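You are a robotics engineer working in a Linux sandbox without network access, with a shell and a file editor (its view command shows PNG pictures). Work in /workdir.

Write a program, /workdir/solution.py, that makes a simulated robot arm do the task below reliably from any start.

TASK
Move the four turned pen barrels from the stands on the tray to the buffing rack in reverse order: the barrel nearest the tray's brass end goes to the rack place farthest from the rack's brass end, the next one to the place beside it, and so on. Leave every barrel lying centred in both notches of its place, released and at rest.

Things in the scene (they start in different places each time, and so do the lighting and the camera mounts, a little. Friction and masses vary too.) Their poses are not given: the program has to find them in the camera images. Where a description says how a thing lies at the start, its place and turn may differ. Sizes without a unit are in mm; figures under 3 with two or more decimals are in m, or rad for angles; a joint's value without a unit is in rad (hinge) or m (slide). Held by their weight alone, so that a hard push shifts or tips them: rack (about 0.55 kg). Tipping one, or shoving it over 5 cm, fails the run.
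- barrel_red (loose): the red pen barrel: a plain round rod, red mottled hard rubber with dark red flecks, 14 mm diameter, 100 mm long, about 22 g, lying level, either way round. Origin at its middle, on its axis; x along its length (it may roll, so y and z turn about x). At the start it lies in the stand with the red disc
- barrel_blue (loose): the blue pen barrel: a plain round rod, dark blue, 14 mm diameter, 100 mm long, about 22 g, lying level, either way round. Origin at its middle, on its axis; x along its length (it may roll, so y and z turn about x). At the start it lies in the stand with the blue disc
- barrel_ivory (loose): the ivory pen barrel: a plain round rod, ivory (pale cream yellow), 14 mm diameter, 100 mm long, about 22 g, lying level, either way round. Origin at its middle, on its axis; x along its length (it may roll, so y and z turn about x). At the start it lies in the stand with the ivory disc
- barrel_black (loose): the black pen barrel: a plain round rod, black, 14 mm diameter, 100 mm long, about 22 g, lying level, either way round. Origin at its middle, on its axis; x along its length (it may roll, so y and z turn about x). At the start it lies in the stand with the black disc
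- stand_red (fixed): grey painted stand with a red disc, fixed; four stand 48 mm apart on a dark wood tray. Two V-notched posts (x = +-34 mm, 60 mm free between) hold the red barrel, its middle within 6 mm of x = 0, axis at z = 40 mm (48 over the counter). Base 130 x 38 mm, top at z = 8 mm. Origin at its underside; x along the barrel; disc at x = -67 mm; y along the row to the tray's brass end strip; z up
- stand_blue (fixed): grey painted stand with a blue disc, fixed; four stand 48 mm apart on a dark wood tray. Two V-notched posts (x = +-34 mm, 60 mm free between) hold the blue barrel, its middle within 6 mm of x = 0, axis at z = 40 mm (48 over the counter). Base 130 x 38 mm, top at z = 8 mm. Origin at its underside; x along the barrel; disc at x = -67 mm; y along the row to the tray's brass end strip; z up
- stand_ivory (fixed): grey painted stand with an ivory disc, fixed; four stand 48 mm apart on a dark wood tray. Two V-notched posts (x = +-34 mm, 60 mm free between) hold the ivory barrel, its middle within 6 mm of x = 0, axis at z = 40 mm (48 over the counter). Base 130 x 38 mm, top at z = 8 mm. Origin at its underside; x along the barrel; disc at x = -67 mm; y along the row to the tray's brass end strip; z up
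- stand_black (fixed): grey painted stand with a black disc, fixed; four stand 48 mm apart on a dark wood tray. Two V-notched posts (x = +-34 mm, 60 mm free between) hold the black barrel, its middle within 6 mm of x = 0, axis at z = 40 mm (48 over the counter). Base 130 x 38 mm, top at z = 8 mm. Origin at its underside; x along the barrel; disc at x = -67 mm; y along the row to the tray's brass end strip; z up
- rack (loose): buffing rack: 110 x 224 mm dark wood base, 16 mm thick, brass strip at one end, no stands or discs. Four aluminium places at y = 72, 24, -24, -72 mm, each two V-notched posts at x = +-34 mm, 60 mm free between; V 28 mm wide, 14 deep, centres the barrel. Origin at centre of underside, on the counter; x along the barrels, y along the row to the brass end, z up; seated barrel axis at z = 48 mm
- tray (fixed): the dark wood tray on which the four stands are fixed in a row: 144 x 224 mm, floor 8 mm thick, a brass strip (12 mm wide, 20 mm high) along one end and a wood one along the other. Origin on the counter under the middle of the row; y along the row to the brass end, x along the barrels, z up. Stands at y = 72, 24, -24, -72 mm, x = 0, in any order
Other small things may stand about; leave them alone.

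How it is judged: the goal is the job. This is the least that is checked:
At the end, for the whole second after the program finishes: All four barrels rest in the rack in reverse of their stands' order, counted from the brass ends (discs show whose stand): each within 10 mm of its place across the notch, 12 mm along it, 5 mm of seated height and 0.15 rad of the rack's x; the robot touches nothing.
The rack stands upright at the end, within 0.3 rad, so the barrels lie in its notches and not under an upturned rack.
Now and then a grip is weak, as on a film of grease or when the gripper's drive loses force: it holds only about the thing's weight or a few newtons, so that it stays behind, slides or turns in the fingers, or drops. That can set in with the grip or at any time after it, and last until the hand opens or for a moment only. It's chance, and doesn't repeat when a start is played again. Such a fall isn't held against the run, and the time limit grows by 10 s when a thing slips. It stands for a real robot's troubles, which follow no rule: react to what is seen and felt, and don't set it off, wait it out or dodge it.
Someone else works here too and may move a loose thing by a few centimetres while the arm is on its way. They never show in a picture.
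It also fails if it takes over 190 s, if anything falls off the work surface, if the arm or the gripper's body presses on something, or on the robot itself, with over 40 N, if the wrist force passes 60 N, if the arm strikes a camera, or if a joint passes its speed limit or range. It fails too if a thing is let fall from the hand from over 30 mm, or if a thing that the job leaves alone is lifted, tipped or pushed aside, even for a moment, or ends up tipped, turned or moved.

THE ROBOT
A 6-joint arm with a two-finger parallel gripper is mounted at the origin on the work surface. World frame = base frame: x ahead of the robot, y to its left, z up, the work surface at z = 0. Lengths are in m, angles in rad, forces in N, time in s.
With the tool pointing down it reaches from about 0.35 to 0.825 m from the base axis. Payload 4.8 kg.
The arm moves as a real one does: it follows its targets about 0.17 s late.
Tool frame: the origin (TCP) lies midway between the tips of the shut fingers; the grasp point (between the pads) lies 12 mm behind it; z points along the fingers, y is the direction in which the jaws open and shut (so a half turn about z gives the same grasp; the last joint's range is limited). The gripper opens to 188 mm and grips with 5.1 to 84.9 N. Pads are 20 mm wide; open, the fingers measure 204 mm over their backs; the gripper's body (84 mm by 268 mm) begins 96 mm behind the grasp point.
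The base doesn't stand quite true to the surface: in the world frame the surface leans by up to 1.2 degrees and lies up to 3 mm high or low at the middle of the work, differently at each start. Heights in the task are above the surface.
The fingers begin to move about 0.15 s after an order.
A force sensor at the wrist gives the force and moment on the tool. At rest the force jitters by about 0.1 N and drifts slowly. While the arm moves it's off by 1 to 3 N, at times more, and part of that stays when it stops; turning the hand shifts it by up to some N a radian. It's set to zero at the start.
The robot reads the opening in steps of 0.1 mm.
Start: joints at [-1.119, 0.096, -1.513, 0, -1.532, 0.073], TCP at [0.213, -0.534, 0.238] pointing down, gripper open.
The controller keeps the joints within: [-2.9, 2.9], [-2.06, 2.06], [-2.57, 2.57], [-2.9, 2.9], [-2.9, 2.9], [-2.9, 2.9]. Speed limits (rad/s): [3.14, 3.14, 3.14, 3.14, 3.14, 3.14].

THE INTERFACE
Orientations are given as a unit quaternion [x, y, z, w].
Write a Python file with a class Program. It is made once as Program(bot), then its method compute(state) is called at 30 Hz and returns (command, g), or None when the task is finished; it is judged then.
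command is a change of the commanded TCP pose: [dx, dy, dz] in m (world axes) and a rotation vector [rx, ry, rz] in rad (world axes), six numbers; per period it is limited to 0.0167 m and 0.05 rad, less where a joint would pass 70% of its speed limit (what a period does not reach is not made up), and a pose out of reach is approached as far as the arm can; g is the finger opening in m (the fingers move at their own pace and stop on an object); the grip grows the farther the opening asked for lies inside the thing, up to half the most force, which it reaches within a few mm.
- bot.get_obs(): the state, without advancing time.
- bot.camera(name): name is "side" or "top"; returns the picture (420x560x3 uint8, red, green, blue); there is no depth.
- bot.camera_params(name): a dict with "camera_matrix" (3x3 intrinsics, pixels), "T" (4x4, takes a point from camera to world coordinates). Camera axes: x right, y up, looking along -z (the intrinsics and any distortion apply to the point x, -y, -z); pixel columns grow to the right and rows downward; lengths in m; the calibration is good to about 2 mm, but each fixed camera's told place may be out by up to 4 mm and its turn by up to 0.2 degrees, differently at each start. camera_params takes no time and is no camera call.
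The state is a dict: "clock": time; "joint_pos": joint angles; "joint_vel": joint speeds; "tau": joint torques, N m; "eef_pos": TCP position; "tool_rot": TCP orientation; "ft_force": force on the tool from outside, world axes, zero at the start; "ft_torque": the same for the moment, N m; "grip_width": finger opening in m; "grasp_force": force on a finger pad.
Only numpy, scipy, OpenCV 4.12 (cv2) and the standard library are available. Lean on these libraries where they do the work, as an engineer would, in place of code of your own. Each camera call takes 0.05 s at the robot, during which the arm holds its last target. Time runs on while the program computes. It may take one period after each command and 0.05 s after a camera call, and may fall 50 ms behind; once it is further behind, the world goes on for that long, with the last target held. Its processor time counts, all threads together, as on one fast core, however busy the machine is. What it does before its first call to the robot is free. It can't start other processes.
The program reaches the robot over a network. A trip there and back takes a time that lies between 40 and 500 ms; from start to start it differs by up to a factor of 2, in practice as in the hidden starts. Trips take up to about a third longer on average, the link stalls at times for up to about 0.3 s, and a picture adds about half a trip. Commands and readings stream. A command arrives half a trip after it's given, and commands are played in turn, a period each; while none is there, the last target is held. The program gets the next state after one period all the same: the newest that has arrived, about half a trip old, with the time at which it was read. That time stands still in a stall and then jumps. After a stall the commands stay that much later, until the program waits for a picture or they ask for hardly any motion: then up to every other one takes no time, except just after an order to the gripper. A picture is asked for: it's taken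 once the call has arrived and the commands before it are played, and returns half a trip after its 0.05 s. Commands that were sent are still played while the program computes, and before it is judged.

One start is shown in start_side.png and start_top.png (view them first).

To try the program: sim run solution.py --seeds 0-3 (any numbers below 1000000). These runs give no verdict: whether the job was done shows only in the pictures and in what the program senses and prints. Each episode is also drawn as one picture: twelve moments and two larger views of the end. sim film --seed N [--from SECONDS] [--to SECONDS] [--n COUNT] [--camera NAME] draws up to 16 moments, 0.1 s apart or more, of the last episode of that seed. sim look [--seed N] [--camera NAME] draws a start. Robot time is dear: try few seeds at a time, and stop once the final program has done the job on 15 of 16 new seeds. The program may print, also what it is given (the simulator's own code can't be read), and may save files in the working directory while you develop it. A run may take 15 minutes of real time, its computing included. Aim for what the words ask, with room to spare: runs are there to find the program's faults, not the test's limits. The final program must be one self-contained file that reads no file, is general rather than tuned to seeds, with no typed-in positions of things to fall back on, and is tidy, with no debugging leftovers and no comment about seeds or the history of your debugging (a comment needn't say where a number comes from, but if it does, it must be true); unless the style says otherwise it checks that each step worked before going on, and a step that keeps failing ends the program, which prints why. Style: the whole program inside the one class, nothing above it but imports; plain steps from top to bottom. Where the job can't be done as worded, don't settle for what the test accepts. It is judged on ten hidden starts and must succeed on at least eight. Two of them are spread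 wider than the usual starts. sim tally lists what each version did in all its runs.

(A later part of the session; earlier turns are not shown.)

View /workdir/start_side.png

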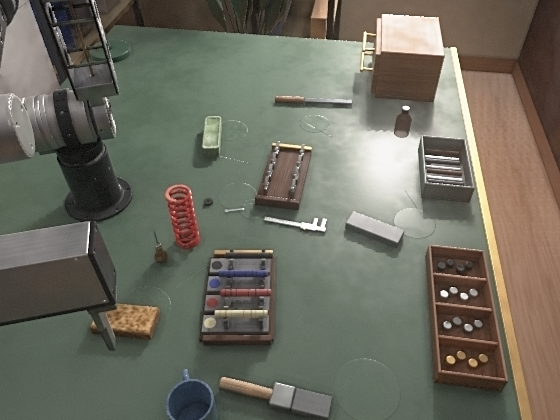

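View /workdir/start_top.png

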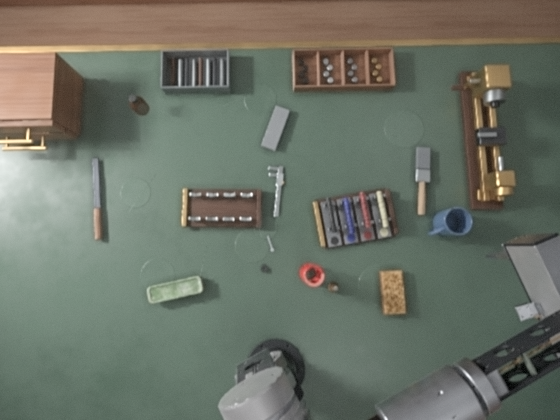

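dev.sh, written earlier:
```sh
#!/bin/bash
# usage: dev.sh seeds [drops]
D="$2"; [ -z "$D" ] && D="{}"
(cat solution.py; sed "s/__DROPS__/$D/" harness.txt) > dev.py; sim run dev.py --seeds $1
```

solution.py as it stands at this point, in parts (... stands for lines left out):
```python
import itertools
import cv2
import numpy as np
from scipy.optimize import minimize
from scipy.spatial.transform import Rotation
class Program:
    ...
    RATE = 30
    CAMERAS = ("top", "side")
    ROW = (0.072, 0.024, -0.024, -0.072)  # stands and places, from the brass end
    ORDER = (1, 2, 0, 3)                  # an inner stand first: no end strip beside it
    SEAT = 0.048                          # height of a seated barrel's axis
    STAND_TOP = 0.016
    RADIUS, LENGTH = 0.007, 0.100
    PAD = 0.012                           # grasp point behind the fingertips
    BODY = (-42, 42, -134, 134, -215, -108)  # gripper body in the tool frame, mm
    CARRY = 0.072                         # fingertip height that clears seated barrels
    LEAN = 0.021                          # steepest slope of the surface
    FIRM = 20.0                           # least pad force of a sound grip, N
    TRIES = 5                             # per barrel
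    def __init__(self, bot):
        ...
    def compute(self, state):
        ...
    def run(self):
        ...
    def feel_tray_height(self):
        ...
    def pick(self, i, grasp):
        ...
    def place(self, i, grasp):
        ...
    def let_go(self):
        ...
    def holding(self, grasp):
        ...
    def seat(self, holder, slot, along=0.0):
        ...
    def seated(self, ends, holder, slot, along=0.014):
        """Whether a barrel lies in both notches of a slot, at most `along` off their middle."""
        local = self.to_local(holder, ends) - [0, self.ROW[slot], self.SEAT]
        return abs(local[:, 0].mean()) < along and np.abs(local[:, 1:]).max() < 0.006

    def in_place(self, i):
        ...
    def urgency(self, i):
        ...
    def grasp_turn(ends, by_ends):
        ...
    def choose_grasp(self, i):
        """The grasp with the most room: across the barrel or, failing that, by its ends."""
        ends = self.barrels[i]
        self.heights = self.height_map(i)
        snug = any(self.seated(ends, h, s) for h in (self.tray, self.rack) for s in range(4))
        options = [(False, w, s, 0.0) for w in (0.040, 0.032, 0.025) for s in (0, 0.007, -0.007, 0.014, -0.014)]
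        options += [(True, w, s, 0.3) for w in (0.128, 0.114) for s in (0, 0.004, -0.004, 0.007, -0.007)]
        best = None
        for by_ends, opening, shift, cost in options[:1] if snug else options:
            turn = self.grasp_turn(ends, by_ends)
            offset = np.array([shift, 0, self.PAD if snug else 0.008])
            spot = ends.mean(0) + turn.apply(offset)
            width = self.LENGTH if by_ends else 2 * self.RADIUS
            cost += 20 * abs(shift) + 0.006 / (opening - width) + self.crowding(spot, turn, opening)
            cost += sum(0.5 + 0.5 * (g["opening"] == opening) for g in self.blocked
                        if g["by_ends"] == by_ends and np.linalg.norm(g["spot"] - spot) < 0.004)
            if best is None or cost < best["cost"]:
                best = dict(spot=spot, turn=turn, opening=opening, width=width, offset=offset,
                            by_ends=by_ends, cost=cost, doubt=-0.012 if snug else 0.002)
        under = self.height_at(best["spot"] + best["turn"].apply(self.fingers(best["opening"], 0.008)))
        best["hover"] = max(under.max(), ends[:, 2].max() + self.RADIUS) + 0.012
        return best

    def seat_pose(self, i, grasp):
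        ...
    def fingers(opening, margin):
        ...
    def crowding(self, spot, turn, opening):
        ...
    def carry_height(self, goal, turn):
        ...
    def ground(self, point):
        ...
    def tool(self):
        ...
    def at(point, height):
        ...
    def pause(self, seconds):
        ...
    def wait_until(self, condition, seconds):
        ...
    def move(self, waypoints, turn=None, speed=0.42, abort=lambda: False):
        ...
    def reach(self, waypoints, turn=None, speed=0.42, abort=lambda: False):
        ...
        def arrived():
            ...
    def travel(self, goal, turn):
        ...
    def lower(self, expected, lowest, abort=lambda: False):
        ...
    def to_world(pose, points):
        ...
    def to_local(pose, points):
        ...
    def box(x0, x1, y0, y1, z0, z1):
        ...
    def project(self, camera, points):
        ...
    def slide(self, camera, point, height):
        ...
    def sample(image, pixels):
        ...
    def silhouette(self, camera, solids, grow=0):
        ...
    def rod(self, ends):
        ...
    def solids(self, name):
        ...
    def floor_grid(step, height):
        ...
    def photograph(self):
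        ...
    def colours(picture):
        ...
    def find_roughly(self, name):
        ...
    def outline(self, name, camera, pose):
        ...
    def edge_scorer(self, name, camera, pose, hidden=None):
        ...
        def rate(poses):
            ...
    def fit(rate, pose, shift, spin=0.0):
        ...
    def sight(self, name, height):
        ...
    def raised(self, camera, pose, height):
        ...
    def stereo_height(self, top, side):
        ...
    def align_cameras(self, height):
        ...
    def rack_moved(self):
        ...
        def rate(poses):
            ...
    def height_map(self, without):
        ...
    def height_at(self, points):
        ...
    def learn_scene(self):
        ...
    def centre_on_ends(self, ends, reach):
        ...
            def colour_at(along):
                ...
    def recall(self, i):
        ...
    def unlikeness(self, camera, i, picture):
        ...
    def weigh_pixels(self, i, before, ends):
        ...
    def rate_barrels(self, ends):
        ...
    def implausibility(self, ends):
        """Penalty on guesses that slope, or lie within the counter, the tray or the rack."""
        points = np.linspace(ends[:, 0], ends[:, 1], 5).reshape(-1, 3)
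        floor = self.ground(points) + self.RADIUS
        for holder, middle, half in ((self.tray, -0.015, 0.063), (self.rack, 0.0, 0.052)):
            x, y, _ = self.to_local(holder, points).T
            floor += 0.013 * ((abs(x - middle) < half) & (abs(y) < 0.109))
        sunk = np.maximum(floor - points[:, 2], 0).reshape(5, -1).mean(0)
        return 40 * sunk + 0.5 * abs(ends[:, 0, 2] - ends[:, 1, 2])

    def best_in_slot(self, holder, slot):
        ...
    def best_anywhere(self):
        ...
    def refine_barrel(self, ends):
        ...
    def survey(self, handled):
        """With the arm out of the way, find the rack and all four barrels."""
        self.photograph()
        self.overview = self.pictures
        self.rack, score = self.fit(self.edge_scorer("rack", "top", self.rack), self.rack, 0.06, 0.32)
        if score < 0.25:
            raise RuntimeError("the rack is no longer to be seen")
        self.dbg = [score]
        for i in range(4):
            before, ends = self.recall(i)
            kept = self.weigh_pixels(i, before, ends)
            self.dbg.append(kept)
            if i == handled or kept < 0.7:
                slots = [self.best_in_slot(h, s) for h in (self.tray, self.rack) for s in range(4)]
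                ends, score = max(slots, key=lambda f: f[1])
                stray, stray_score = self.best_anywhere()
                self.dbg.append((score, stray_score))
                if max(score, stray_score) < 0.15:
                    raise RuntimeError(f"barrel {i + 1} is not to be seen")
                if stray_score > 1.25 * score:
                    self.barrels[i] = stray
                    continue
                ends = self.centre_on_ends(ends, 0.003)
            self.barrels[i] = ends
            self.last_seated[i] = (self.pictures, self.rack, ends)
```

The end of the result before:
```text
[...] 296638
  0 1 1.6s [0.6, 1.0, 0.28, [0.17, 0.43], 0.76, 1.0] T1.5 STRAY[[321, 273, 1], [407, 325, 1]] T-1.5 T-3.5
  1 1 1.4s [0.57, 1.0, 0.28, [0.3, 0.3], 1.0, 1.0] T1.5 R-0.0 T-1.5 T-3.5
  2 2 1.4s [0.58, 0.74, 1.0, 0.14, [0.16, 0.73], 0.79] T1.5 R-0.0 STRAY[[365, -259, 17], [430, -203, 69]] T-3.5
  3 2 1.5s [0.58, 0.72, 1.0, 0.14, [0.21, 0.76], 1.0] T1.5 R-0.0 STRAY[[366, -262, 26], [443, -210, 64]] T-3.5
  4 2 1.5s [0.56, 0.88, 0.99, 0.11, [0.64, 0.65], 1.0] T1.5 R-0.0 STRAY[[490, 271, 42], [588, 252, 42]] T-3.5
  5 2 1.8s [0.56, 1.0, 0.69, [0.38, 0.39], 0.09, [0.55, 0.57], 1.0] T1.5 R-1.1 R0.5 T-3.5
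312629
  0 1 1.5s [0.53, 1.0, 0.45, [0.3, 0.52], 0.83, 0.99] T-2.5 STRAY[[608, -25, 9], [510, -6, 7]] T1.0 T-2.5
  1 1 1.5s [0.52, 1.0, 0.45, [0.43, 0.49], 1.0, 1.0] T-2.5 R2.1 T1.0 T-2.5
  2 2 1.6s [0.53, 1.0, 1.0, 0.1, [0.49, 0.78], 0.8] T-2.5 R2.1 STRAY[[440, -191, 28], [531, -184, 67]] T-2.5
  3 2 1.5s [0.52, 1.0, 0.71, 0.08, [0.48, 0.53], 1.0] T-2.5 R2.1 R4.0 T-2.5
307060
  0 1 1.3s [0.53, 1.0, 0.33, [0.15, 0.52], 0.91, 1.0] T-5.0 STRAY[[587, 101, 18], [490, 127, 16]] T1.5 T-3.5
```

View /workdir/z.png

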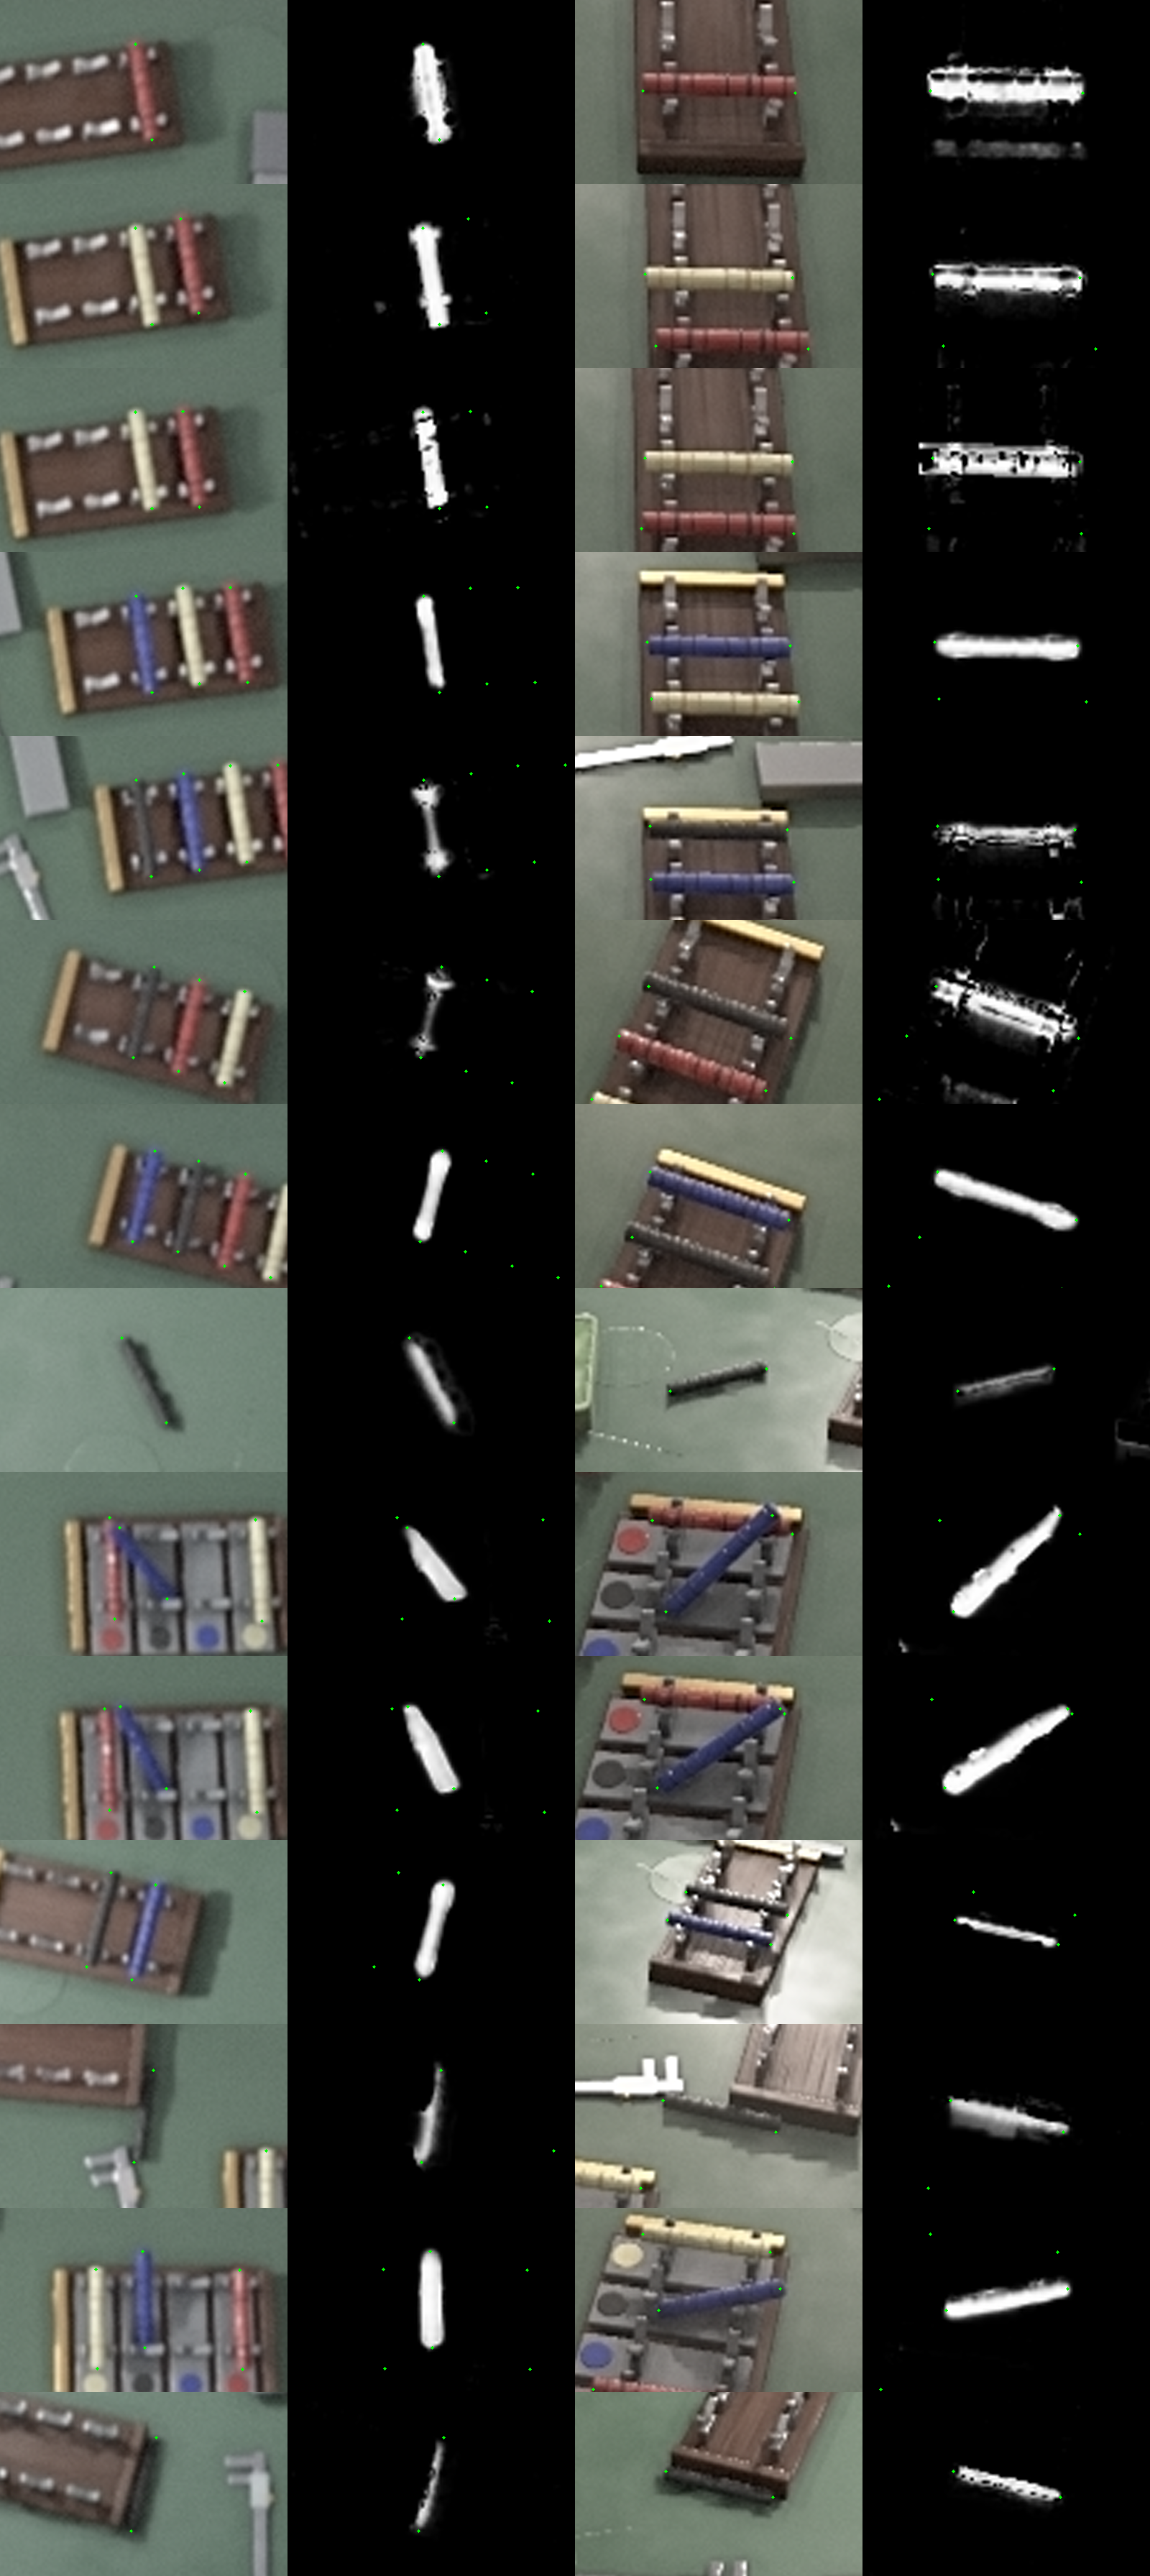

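```bash
cd /workdir; python3 - <<'E'
s=open('solution.py').read()
def R(a,b):
    global s
    assert s.count(a)==1,a
    s=s.replace(a,b)
R('''        local = self.to_local(holder, ends) - [0, self.ROW[slot], self.SEAT]
        return abs(local[:, 0].mean()) < along and np.abs(local[:, 1:]).max() < 0.006
''','''        x, y, z = (self.to_local(holder, ends) - [0, self.ROW[slot], self.SEAT]).T
        return abs(x.mean()) < along and max(abs(y)) < 0.006 and -0.011 < z.mean() < 0.007 and np.ptp(z) < 0.007

    def in_any_slot(self, ends):
        return any(self.seated(ends, holder, slot) for holder in (self.tray, self.rack) for slot in range(4))
''')
R("any(self.seated(ends, h, s) for h in (self.tray, self.rack) for s in range(4))\n        options","self.in_any_slot(ends)\n        options")
R("if stray_score > 1.25 * score:","if stray_score > 1.25 * score and not self.in_any_slot(stray):")
R('''        sunk = np.maximum(floor - points[:, 2], 0).reshape(5, -1).mean(0)
        return 40 * sunk + 0.5 * abs(ends[:, 0, 2] - ends[:, 1, 2])
''','''            open_counter &= (abs(x - middle) > half + 0.005) | (abs(y) > 0.112)
        gap = points[:, 2] - floor
        penalty = 40 * np.maximum(-gap, 0) + 0.1 * open_counter * np.clip(gap / 0.006, 0, 1)
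        return penalty.reshape(5, -1).mean(0) + 0.5 * abs(ends[:, 0, 2] - ends[:, 1, 2])
''')
R("        floor = self.ground(points) + self.RADIUS\n","        floor = self.ground(points) + self.RADIUS\n        open_counter = np.ones(len(points), bool)\n")
R("that slope, or lie within the counter, the tray or the rack.","that slope, float over the counter, or sink into what is under them.")
open('solution.py','w').write(s)
E
python3 replay.py | grep -c STRAY; python3 replay.py | tail -1; ./dev.sh 6-11
```

```text
7
  0 1 0.9s [0.53, 1.0, 0.33, [0.15, 0.43], 0.91, 1.0] T-5.0 STRAY[[586, 96, 24], [493, 132, 11]] T1.5 T-3.5
seed 6: ran (108.63 s, 8.11 s of it while the program computed)
  peaks (forces smoothed over 0.04 s; joint_speed as a share of its limit): {'wrist_N': 10.09, 'joint_speed': 0.24}
  printed:
    key 351809
    14.0 tray [ 0.58    0.1729  0.0023 -0.2536] d [2.1 1.1 0.5 0. ] rack [ 0.6121 -0.1133  0.0024 -0.2099] [-0.0, -2.0, 4.5, 5.0]
    25.2 placed 1 h 74 felt -1.6 F [-1.3 -0.9  2.1] minGF 42.4 w 13.1-13.1
    29.9 survey cpu 0.88 rack d [ 0.1 -0.1  0.  -3.2] [0.45, 1.0, 0.27, [0.5, 0.52], 0.98, 1.0]
          T-0.0 R0.6 T4.5 T5.0
    49.8 placed 2 h 74 felt -3.0 F [-2.2  0.1  4.1] minGF 42.4 w 13.1-13.1
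    54.7 survey cpu 1.38 rack d [-0.3 -0.6  0.  -1.4] [0.44, 1.0, 0.98, 0.12, [0.71, 0.72], 0.97]
          T-0.0 R0.6 R-0.9 T5.0
    76.4 placed 0 h 74 felt -3.1 F [-1.9  1.3  4.7] minGF 42.4 w 13.1-13.1
    80.9 survey cpu 1.22 rack d [0.3 0.1 0.  1.5] [0.42, 0.08, [0.82, 0.83], 1.0, 1.0, 1.0]
          R-2.1 R0.6 R-0.9 T5.0
    100.4 placed 3 h 74 felt -2.8 F [-1.5  0.7  3.6] minGF 42.4 w 13.1-13.1
    105.5 survey cpu 1.03 rack d [0. 0. 0. 0.] [0.41, 1.0, 1.0, 0.98, 0.16, [0.73, 0.74]]
          R-2.1 R0.6 R-0.9 R-0.5
    Done: all four barrels are seen seated in the rack, in reverse order.
seed 7: ran (112.99 s, 6.61 s of it while the program computed)
  peaks (forces smoothed over 0.04 s; joint_speed as a share of its limit): {'wrist_N': 9.02, 'joint_speed': 0.23}
  printed:
    key 283842
    14.5 tray [ 0.6098 -0.1812  0.0009 -0.1541] d [-0.6 -0.3  0.7  0. ] rack [0.6407 0.2725 0.0058 0.1822] [-0.5, 3.5, 0.0, 2.0]
    25.9 placed 1 h 82 felt 1.2 F [-0.6 -0.4  4.3] minGF 42.4 w 13.1-13.1
    31.8 survey cpu 1.02 rack d [ 0.5 -0.1  0.  -1.1] [0.55, 1.0, 0.38, [0.52, 0.52], 0.88, 1.0]
          T-0.5 R-0.1 T0.0 T2.0
    51.9 placed 2 h 82 felt 0.8 F [-0.8  0.6  5.9] minGF 42.4 w 13.1-13.1
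    57.9 survey cpu 1.36 rack d [ 0.1 -0.1  0.  -0.2] [0.52, 1.0, 0.86, 0.09, [0.67, 0.69], 0.93]
          T-0.5 R-0.1 R-2.0 T2.0
    78.0 placed 0 h 82 felt -2.1 F [-0.5 -0.2  4.8] minGF 42.4 w 13.1-13.1
    83.7 survey cpu 0.96 rack d [0.4 0.  0.  1.4] [0.51, 0.11, [0.75, 0.76], 1.0, 1.0, 1.0]
          R-0.9 R-0.1 R-2.0 T2.0
    103.3 placed 3 h 82 felt 2.8 F [-0.7 -0.3  4.9] minGF 42.4 w 13.1-13.1
    109.3 survey cpu 0.95 rack d [ 0.3  0.1  0.  -7.3] [0.49, 1.0, 0.97, 0.83, 0.09, [0.6, 0.61]]
          R-0.9 R-0.1 R-2.0 R-2.5
    Done: all four barrels are seen seated in the rack, in reverse order.
seed 8: ran (128.89 s, 9.25 s of it while the program computed)
  peaks (forces smoothed over 0.04 s; joint_speed as a share of its limit): {'wrist_N': 9.17, 'joint_speed': 0.23}; upsets: ['rack was moved 16 mm at 20.6 s']
  printed:
    key 337030
    16.1 tray [ 0.617   0.2009 -0.0009  0.1548] d [-0.7 -2.2  1.4  0. ] rack [ 0.665  -0.1629  0.0014 -0.0722] [-1.0, 1.5, -3.5, 5.0]
    21.6 hover [ 9.1 13.5  0.   1.5] 0.51 [ 9.  14.2  0.   1. ] 0.51
    The rack has been moved; following it.
    34.1 placed 1 h 102 felt -5.5 F [0.5 1.9 0.8] minGF 42.4 w 13.1-13.1
    39.3 survey cpu 0.96 rack d [-0.3 -4.2  0.  -0.2] [0.52, 1.0, 0.14, [0.82, 0.83], 0.93, 0.93]
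          T-1.0 R-0.3 T-3.5 T5.0
    62.3 placed 2 h 102 felt -7.2 F [0.7 2.6 1.8] minGF 42.4 w 13.1-13.1
    67.4 survey cpu 1.26 rack d [-0.7 -3.9  0.   3.1] [0.5, 1.0, 0.92, 0.15, [0.74, 0.75], 0.89]
          T-1.0 R-0.3 R0.2 T5.0
    83.1 hover [0.6 0.6 0.  1.8] 0.39 [0.6 0.6 0.  1.8] 0.39
    91.9 placed 0 h 112 felt -6.3 F [1.5 2.3 1.5] minGF 42.4 w 13.1-13.1
    96.9 survey cpu 1.22 rack d [ 0.5 -4.2  0.   3.3] [0.48, 0.13, [0.46, 0.51], 0.97, 0.89, 1.0]
          R-2.4 R-0.3 R0.2 T5.0
    120.2 placed 3 h 112 felt -6.6 F [0.8 2.4 1.5] minGF 42.4 w 13.1-13.1
    125.4 survey cpu 0.96 rack d [-0.1 -4.6  0.   7. ] [0.48, 0.96, 0.92, 0.79, 0.34, [0.39, 0.43]]
          R-2.4 R-0.3 R0.2 R-1.4
    Done: all four barrels are seen seated in the rack, in reverse order.
seed 9: ran (106.95 s, 7.7 s of it while the program computed)
  peaks (forces smoothed over 0.04 s; joint_speed as a share of its limit): {'wrist_N': 11.84, 'joint_speed': 0.25}; upsets: ['rack was moved 22 mm at 16.2 s']
  printed:
    key 322066
    12.1 tray [ 0.4917 -0.1795  0.0007  0.1519] d [-3.4 -0.8 -0.2  0. ] rack [0.5328 0.2908 0.0012 0.2335] [4.0, -2.5, -4.0, -0.5]
    17.1 hover [ 12.1  -2.3   0.  -22.5] 0.14 [-21.5  -9.6   0.   13.7] 0.48
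    The rack has been moved; following it.
    25.2 placed 1 h 73 felt -1.4 F [-2.  -0.5  5.2] minGF 1.5 w 13.1-13.9
    30.7 survey cpu 1.20 rack d [  2.7  -1.3   0.  -13.8] [0.53, 1.0, 0.13, [0.67, 0.68], 0.85, 1.0]
          T4.0 R-2.9 T-4.0 T-0.5
    43.1 hover [-2.1 -0.   0.   0. ] 0.54 [-2.1 -0.   0.   0. ] 0.54
    49.2 placed 2 h 73 felt -5.4 F [-2.   2.5  3.1] minGF 42.4 w 13.1-13.1
    54.9 survey cpu 1.15 rack d [-0.  -0.3  0.  -1.5] [0.52, 1.0, 0.94, 0.31, [0.45, 0.46], 0.89]
          T4.0 R-2.9 R1.6 T-0.5
    66.5 hover [-2.5  1.   0.   1.6] 0.32 [-2.5  1.   0.   1.6] 0.32
    73.0 placed 0 h 73 felt -4.4 F [-2.1  2.3  5.1] minGF 42.4 w 13.1-13.1
    78.2 survey cpu 1.01 rack d [ 0.4 -0.2  0.   5. ] [0.51, 0.14, [0.66, 0.67], 0.98, 0.98, 1.0]
          R-5.7 R-2.9 R1.6 T-0.5
    97.6 placed 3 h 73 felt -5.8 F [-1.8  2.2  2.8] minGF 42.4 w 13.1-13.1
    103.7 survey cpu 1.27 rack d [0. 0. 0. 0.] [0.5, 1.0, 1.0, 0.92, 0.1, [0.71, 0.72]]
          R-5.7 R-2.9 R1.6 R-0.4
    Done: all four barrels are seen seated in the rack, in reverse order.
seed 10: ran (170.58 s, 11.46 s of it while the program computed)
  peaks (forces smoothed over 0.04 s; joint_speed as a share of its limit): {'wrist_N': 9.7, 'joint_speed': 0.27}
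  printed:
    key 349904
    14.2 tray [ 0.5157  0.1528  0.003  -0.201 ] d [-0.4  5.  -3.2  0. ] rack [ 0.4309 -0.2     0.0034  0.1884] [-1.5, -5.0, -2.5, -2.0]
    19.7 hover [-1.2  0.4  0.  -2.1] 0.36 [-1.2  0.4  0.  -2.1] 0.36
    25.1 placed 1 h 82 felt -0.1 F [-0.2 -1.7  1.3] minGF 42.4 w 13.1-13.1
    29.7 survey cpu 1.51 rack d [-0.9  1.5  0.  -4.3] [0.54, 1.0, 0.21, [0.73, 0.82], 0.89, 0.99]
          T-1.5 R0.8 T-2.5 T-2.0
    42.5 hover [-1.6 -0.5  0.  -1.6] 0.23 [-0.9 -3.8  0.  -5.5] 0.24
    47.8 placed 2 h 75 felt 0.4 F [ 1.  -2.7  4.1] minGF 1.5 w 13.1-13.9
    52.4 survey cpu 1.42 rack d [-1.8  3.5  0.  12.7] [0.53, 1.0, 0.85, 0.22, [0.5, 0.51], 0.92]
          T-1.5 R0.8 R-1.3 T-2.0
    72.6 placed 0 h 82 felt -3.3 F [ 0.5 -1.8  1.6] minGF 42.4 w 13.1-13.1
    77.1 survey cpu 0.95 rack d [-1.1  2.5  0.  -4.9] [0.51, 0.26, [0.41, 0.57], 0.91, 0.92, 1.0]
          STRAY[[392.0, -272.0, 38.0], [491.0, -256.0, 38.0]] R0.8 R-1.3 T-2.0
    77.1 grasp 0 {'spot': [0.441, -0.264, 0.03], 'opening': 0.04, 'width': 0.014, 'offset': [0.0, 0.0, 0.008], 'by_ends': 0.0, 'cost': 0.231, 'doubt': 0.002, 'hover': 0.057}
    94.9 placed 0 h 75 felt None F [ 0.2 -0.6  0.1] minGF 1.9 w 12.3-13.1
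    Barrel 1: no notch was felt under it; looking again.
    99.4 survey cpu 1.49 rack d [ 0.  -0.3  0.  -6.3] [0.5, 0.26, [0.43, 0.57], 0.99, 0.99, 1.0]
          STRAY[[394.0, -271.0, 40.0], [493.0, -256.0, 38.0]] R0.8 R-1.3 T-2.0
    99.4 grasp 0 {'spot': [0.443, -0.264, 0.031], 'opening': 0.04, 'width': 0.014, 'offset': [0.0, 0.0, 0.008], 'by_ends': 0.0, 'cost': 0.231, 'doubt': 0.002, 'hover': 0.059}
    118.2 placed 0 h 75 felt None F [ 0.2 -0.3 -0.3] minGF 42.3 w 12.6-12.6
    Barrel 1: no notch was felt under it; looking again.
    122.7 survey cpu 1.39 rack d [0.1 0.3 0.  0.9] [0.5, 0.26, [0.41, 0.54], 0.97, 0.96, 1.0]
          STRAY[[389.0, -273.0, 40.0], [488.0, -255.0, 39.0]] R0.8 R-1.3 T-2.0
    122.7 grasp 0 {'spot': [0.439, -0.264, 0.032], 'opening': 0.04, 'width': 0.014, 'offset': [0.0, 0.0, 0.008], 'by_ends': 0.0, 'cost': 0.231, 'doubt': 0.002, 'hover': 0.059}
    140.8 placed 0 h 75 felt None F [ 0.4 -0.4  0.2] minGF 42.4 w 12.8-12.8
    Barrel 1: no notch was felt under it; looking again.
    145.2 survey cpu 1.07 rack d [-0.3  0.5  0.   0.8] [0.51, 0.26, [0.41, 0.55], 0.98, 0.96, 1.0]
          STRAY[[393.0, -272.0, 38.0], [491.0, -255.0, 39.0]] R0.8 R-1.3 T-2.0
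    145.2 grasp 0 {'spot': [0.442, -0.263, 0.031], 'opening': 0.04, 'width': 0.014, 'offset': [0.0, 0.0, 0.008], 'by_ends': 0.0, 'cost': 0.231, 'doubt': 0.002, 'hover': 0.058}
    163.0 placed 0 h 75 felt None F [ 0.4 -0.5  0. ] minGF 42.1 w 12.5-12.5
    Barrel 1: no notch was felt under it; looking again.
    167.4 survey cpu 1.32 rack d [ 0.1  0.   0.  -0.5] [0.51, 0.26, [0.41, 0.56], 0.99, 0.98, 1.0]
          STRAY[[393.0, -273.0, 39.0], [491.0, -254.0, 40.0]] R0.8 R-1.3 T-2.0
    Stopped: barrel 1 is not in its place after 5 tries.
seed 11: ran (121.67 s, 8.8 s of it while the program computed)
  peaks (forces smoothed over 0.04 s; joint_speed as a share of its limit): {'wrist_N': 10.55, 'joint_speed': 0.28}
  printed:
    key 295273
    14.6 tray [ 0.4396  0.1581 -0.0041 -0.2699] d [ 2.5  2.8 -3.6  0. ] rack [ 0.5934 -0.2252 -0.0016 -0.2068] [5.5, -3.0, -1.5, 0.0]
    19.7 hover [ 1.5  3.7  0.  17. ] 0.42 [ 1.5  3.7  0.  17. ] 0.42
    The rack has been moved; following it.
    21.9 hover [ -0.6  -3.7   0.  -16.2] 0.39 [ -0.6  -3.7   0.  -16.2] 0.39
    26.4 placed 1 h 71 felt 6.9 F [-0.8 -2.6  1.7] minGF 42.4 w 13.1-13.1
    30.8 survey cpu 0.99 rack d [-0.9 -0.6  0.  -2. ] [0.49, 1.0, 0.18, [0.6, 0.7], 0.93, 0.97]
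          T5.5 R0.3 T-1.5 T0.0
    48.1 placed 2 h 70 felt 0.8 F [-0.9 -1.9  1.8] minGF 42.4 w 13.1-13.1
    52.5 survey cpu 1.29 rack d [ 0.9  0.8  0.  -1.8] [0.48, 1.0, 0.91, 0.17, [0.58, 0.6], 0.92]
          T5.5 R0.3 R2.1 T0.0
    71.1 placed 0 h 71 felt 1.0 F [-0.4 -1.8  2. ] minGF 42.4 w 13.1-13.1
    75.3 survey cpu 1.22 rack d [-0.2  0.7  0.  -5. ] [0.46, 0.21, [0.46, 0.6], 0.94, 0.94, 1.0]
          STRAY[[630.0, -300.0, 33.0], [532.0, -284.0, 40.0]] R0.3 R2.1 T0.0
    75.3 grasp 0 {'spot': [0.581, -0.292, 0.029], 'opening': 0.04, 'width': 0.014, 'offset': [0.0, 0.0, 0.008], 'by_ends': 0.0, 'cost': 0.231, 'doubt': 0.002, 'hover': 0.059}
    92.6 placed 0 h 71 felt None F [-0.3 -0.7 -0.4] minGF 42.2 w 12.8-12.8
    Barrel 1: no notch was felt under it; looking again.
    97.0 survey cpu 1.36 rack d [0.3 0.2 0.  4.7] [0.46, 0.2, [0.46, 0.58], 0.96, 0.96, 1.0]
          R-1.6 R0.3 R2.1 T0.0
    114.2 placed 3 h 70 felt 0.2 F [-0.9 -1.9  2.3] minGF 42.4 w 13.1-13.1
    118.7 survey cpu 1.14 rack d [ 0.4  0.1  0.  -5.7] [0.45, 1.0, 1.0, 0.96, 0.18, [0.69, 0.73]]
          R-1.6 R0.3 R2.1 R0.3
    Done: all four barrels are seen seated in the rack, in reverse order.
seed 6 drawn, picture: /workdir/pics/film_28_6.png
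seed 7 drawn, picture: /workdir/pics/film_28_7.png
seed 8 drawn, picture: /workdir/pics/film_28_8.png
seed 9 drawn, picture: /workdir/pics/film_28_9.png
seed 10 drawn, picture: /workdir/pics/film_28_10.png
seed 11 drawn, picture: /workdir/pics/film_28_11.png
6 run
```

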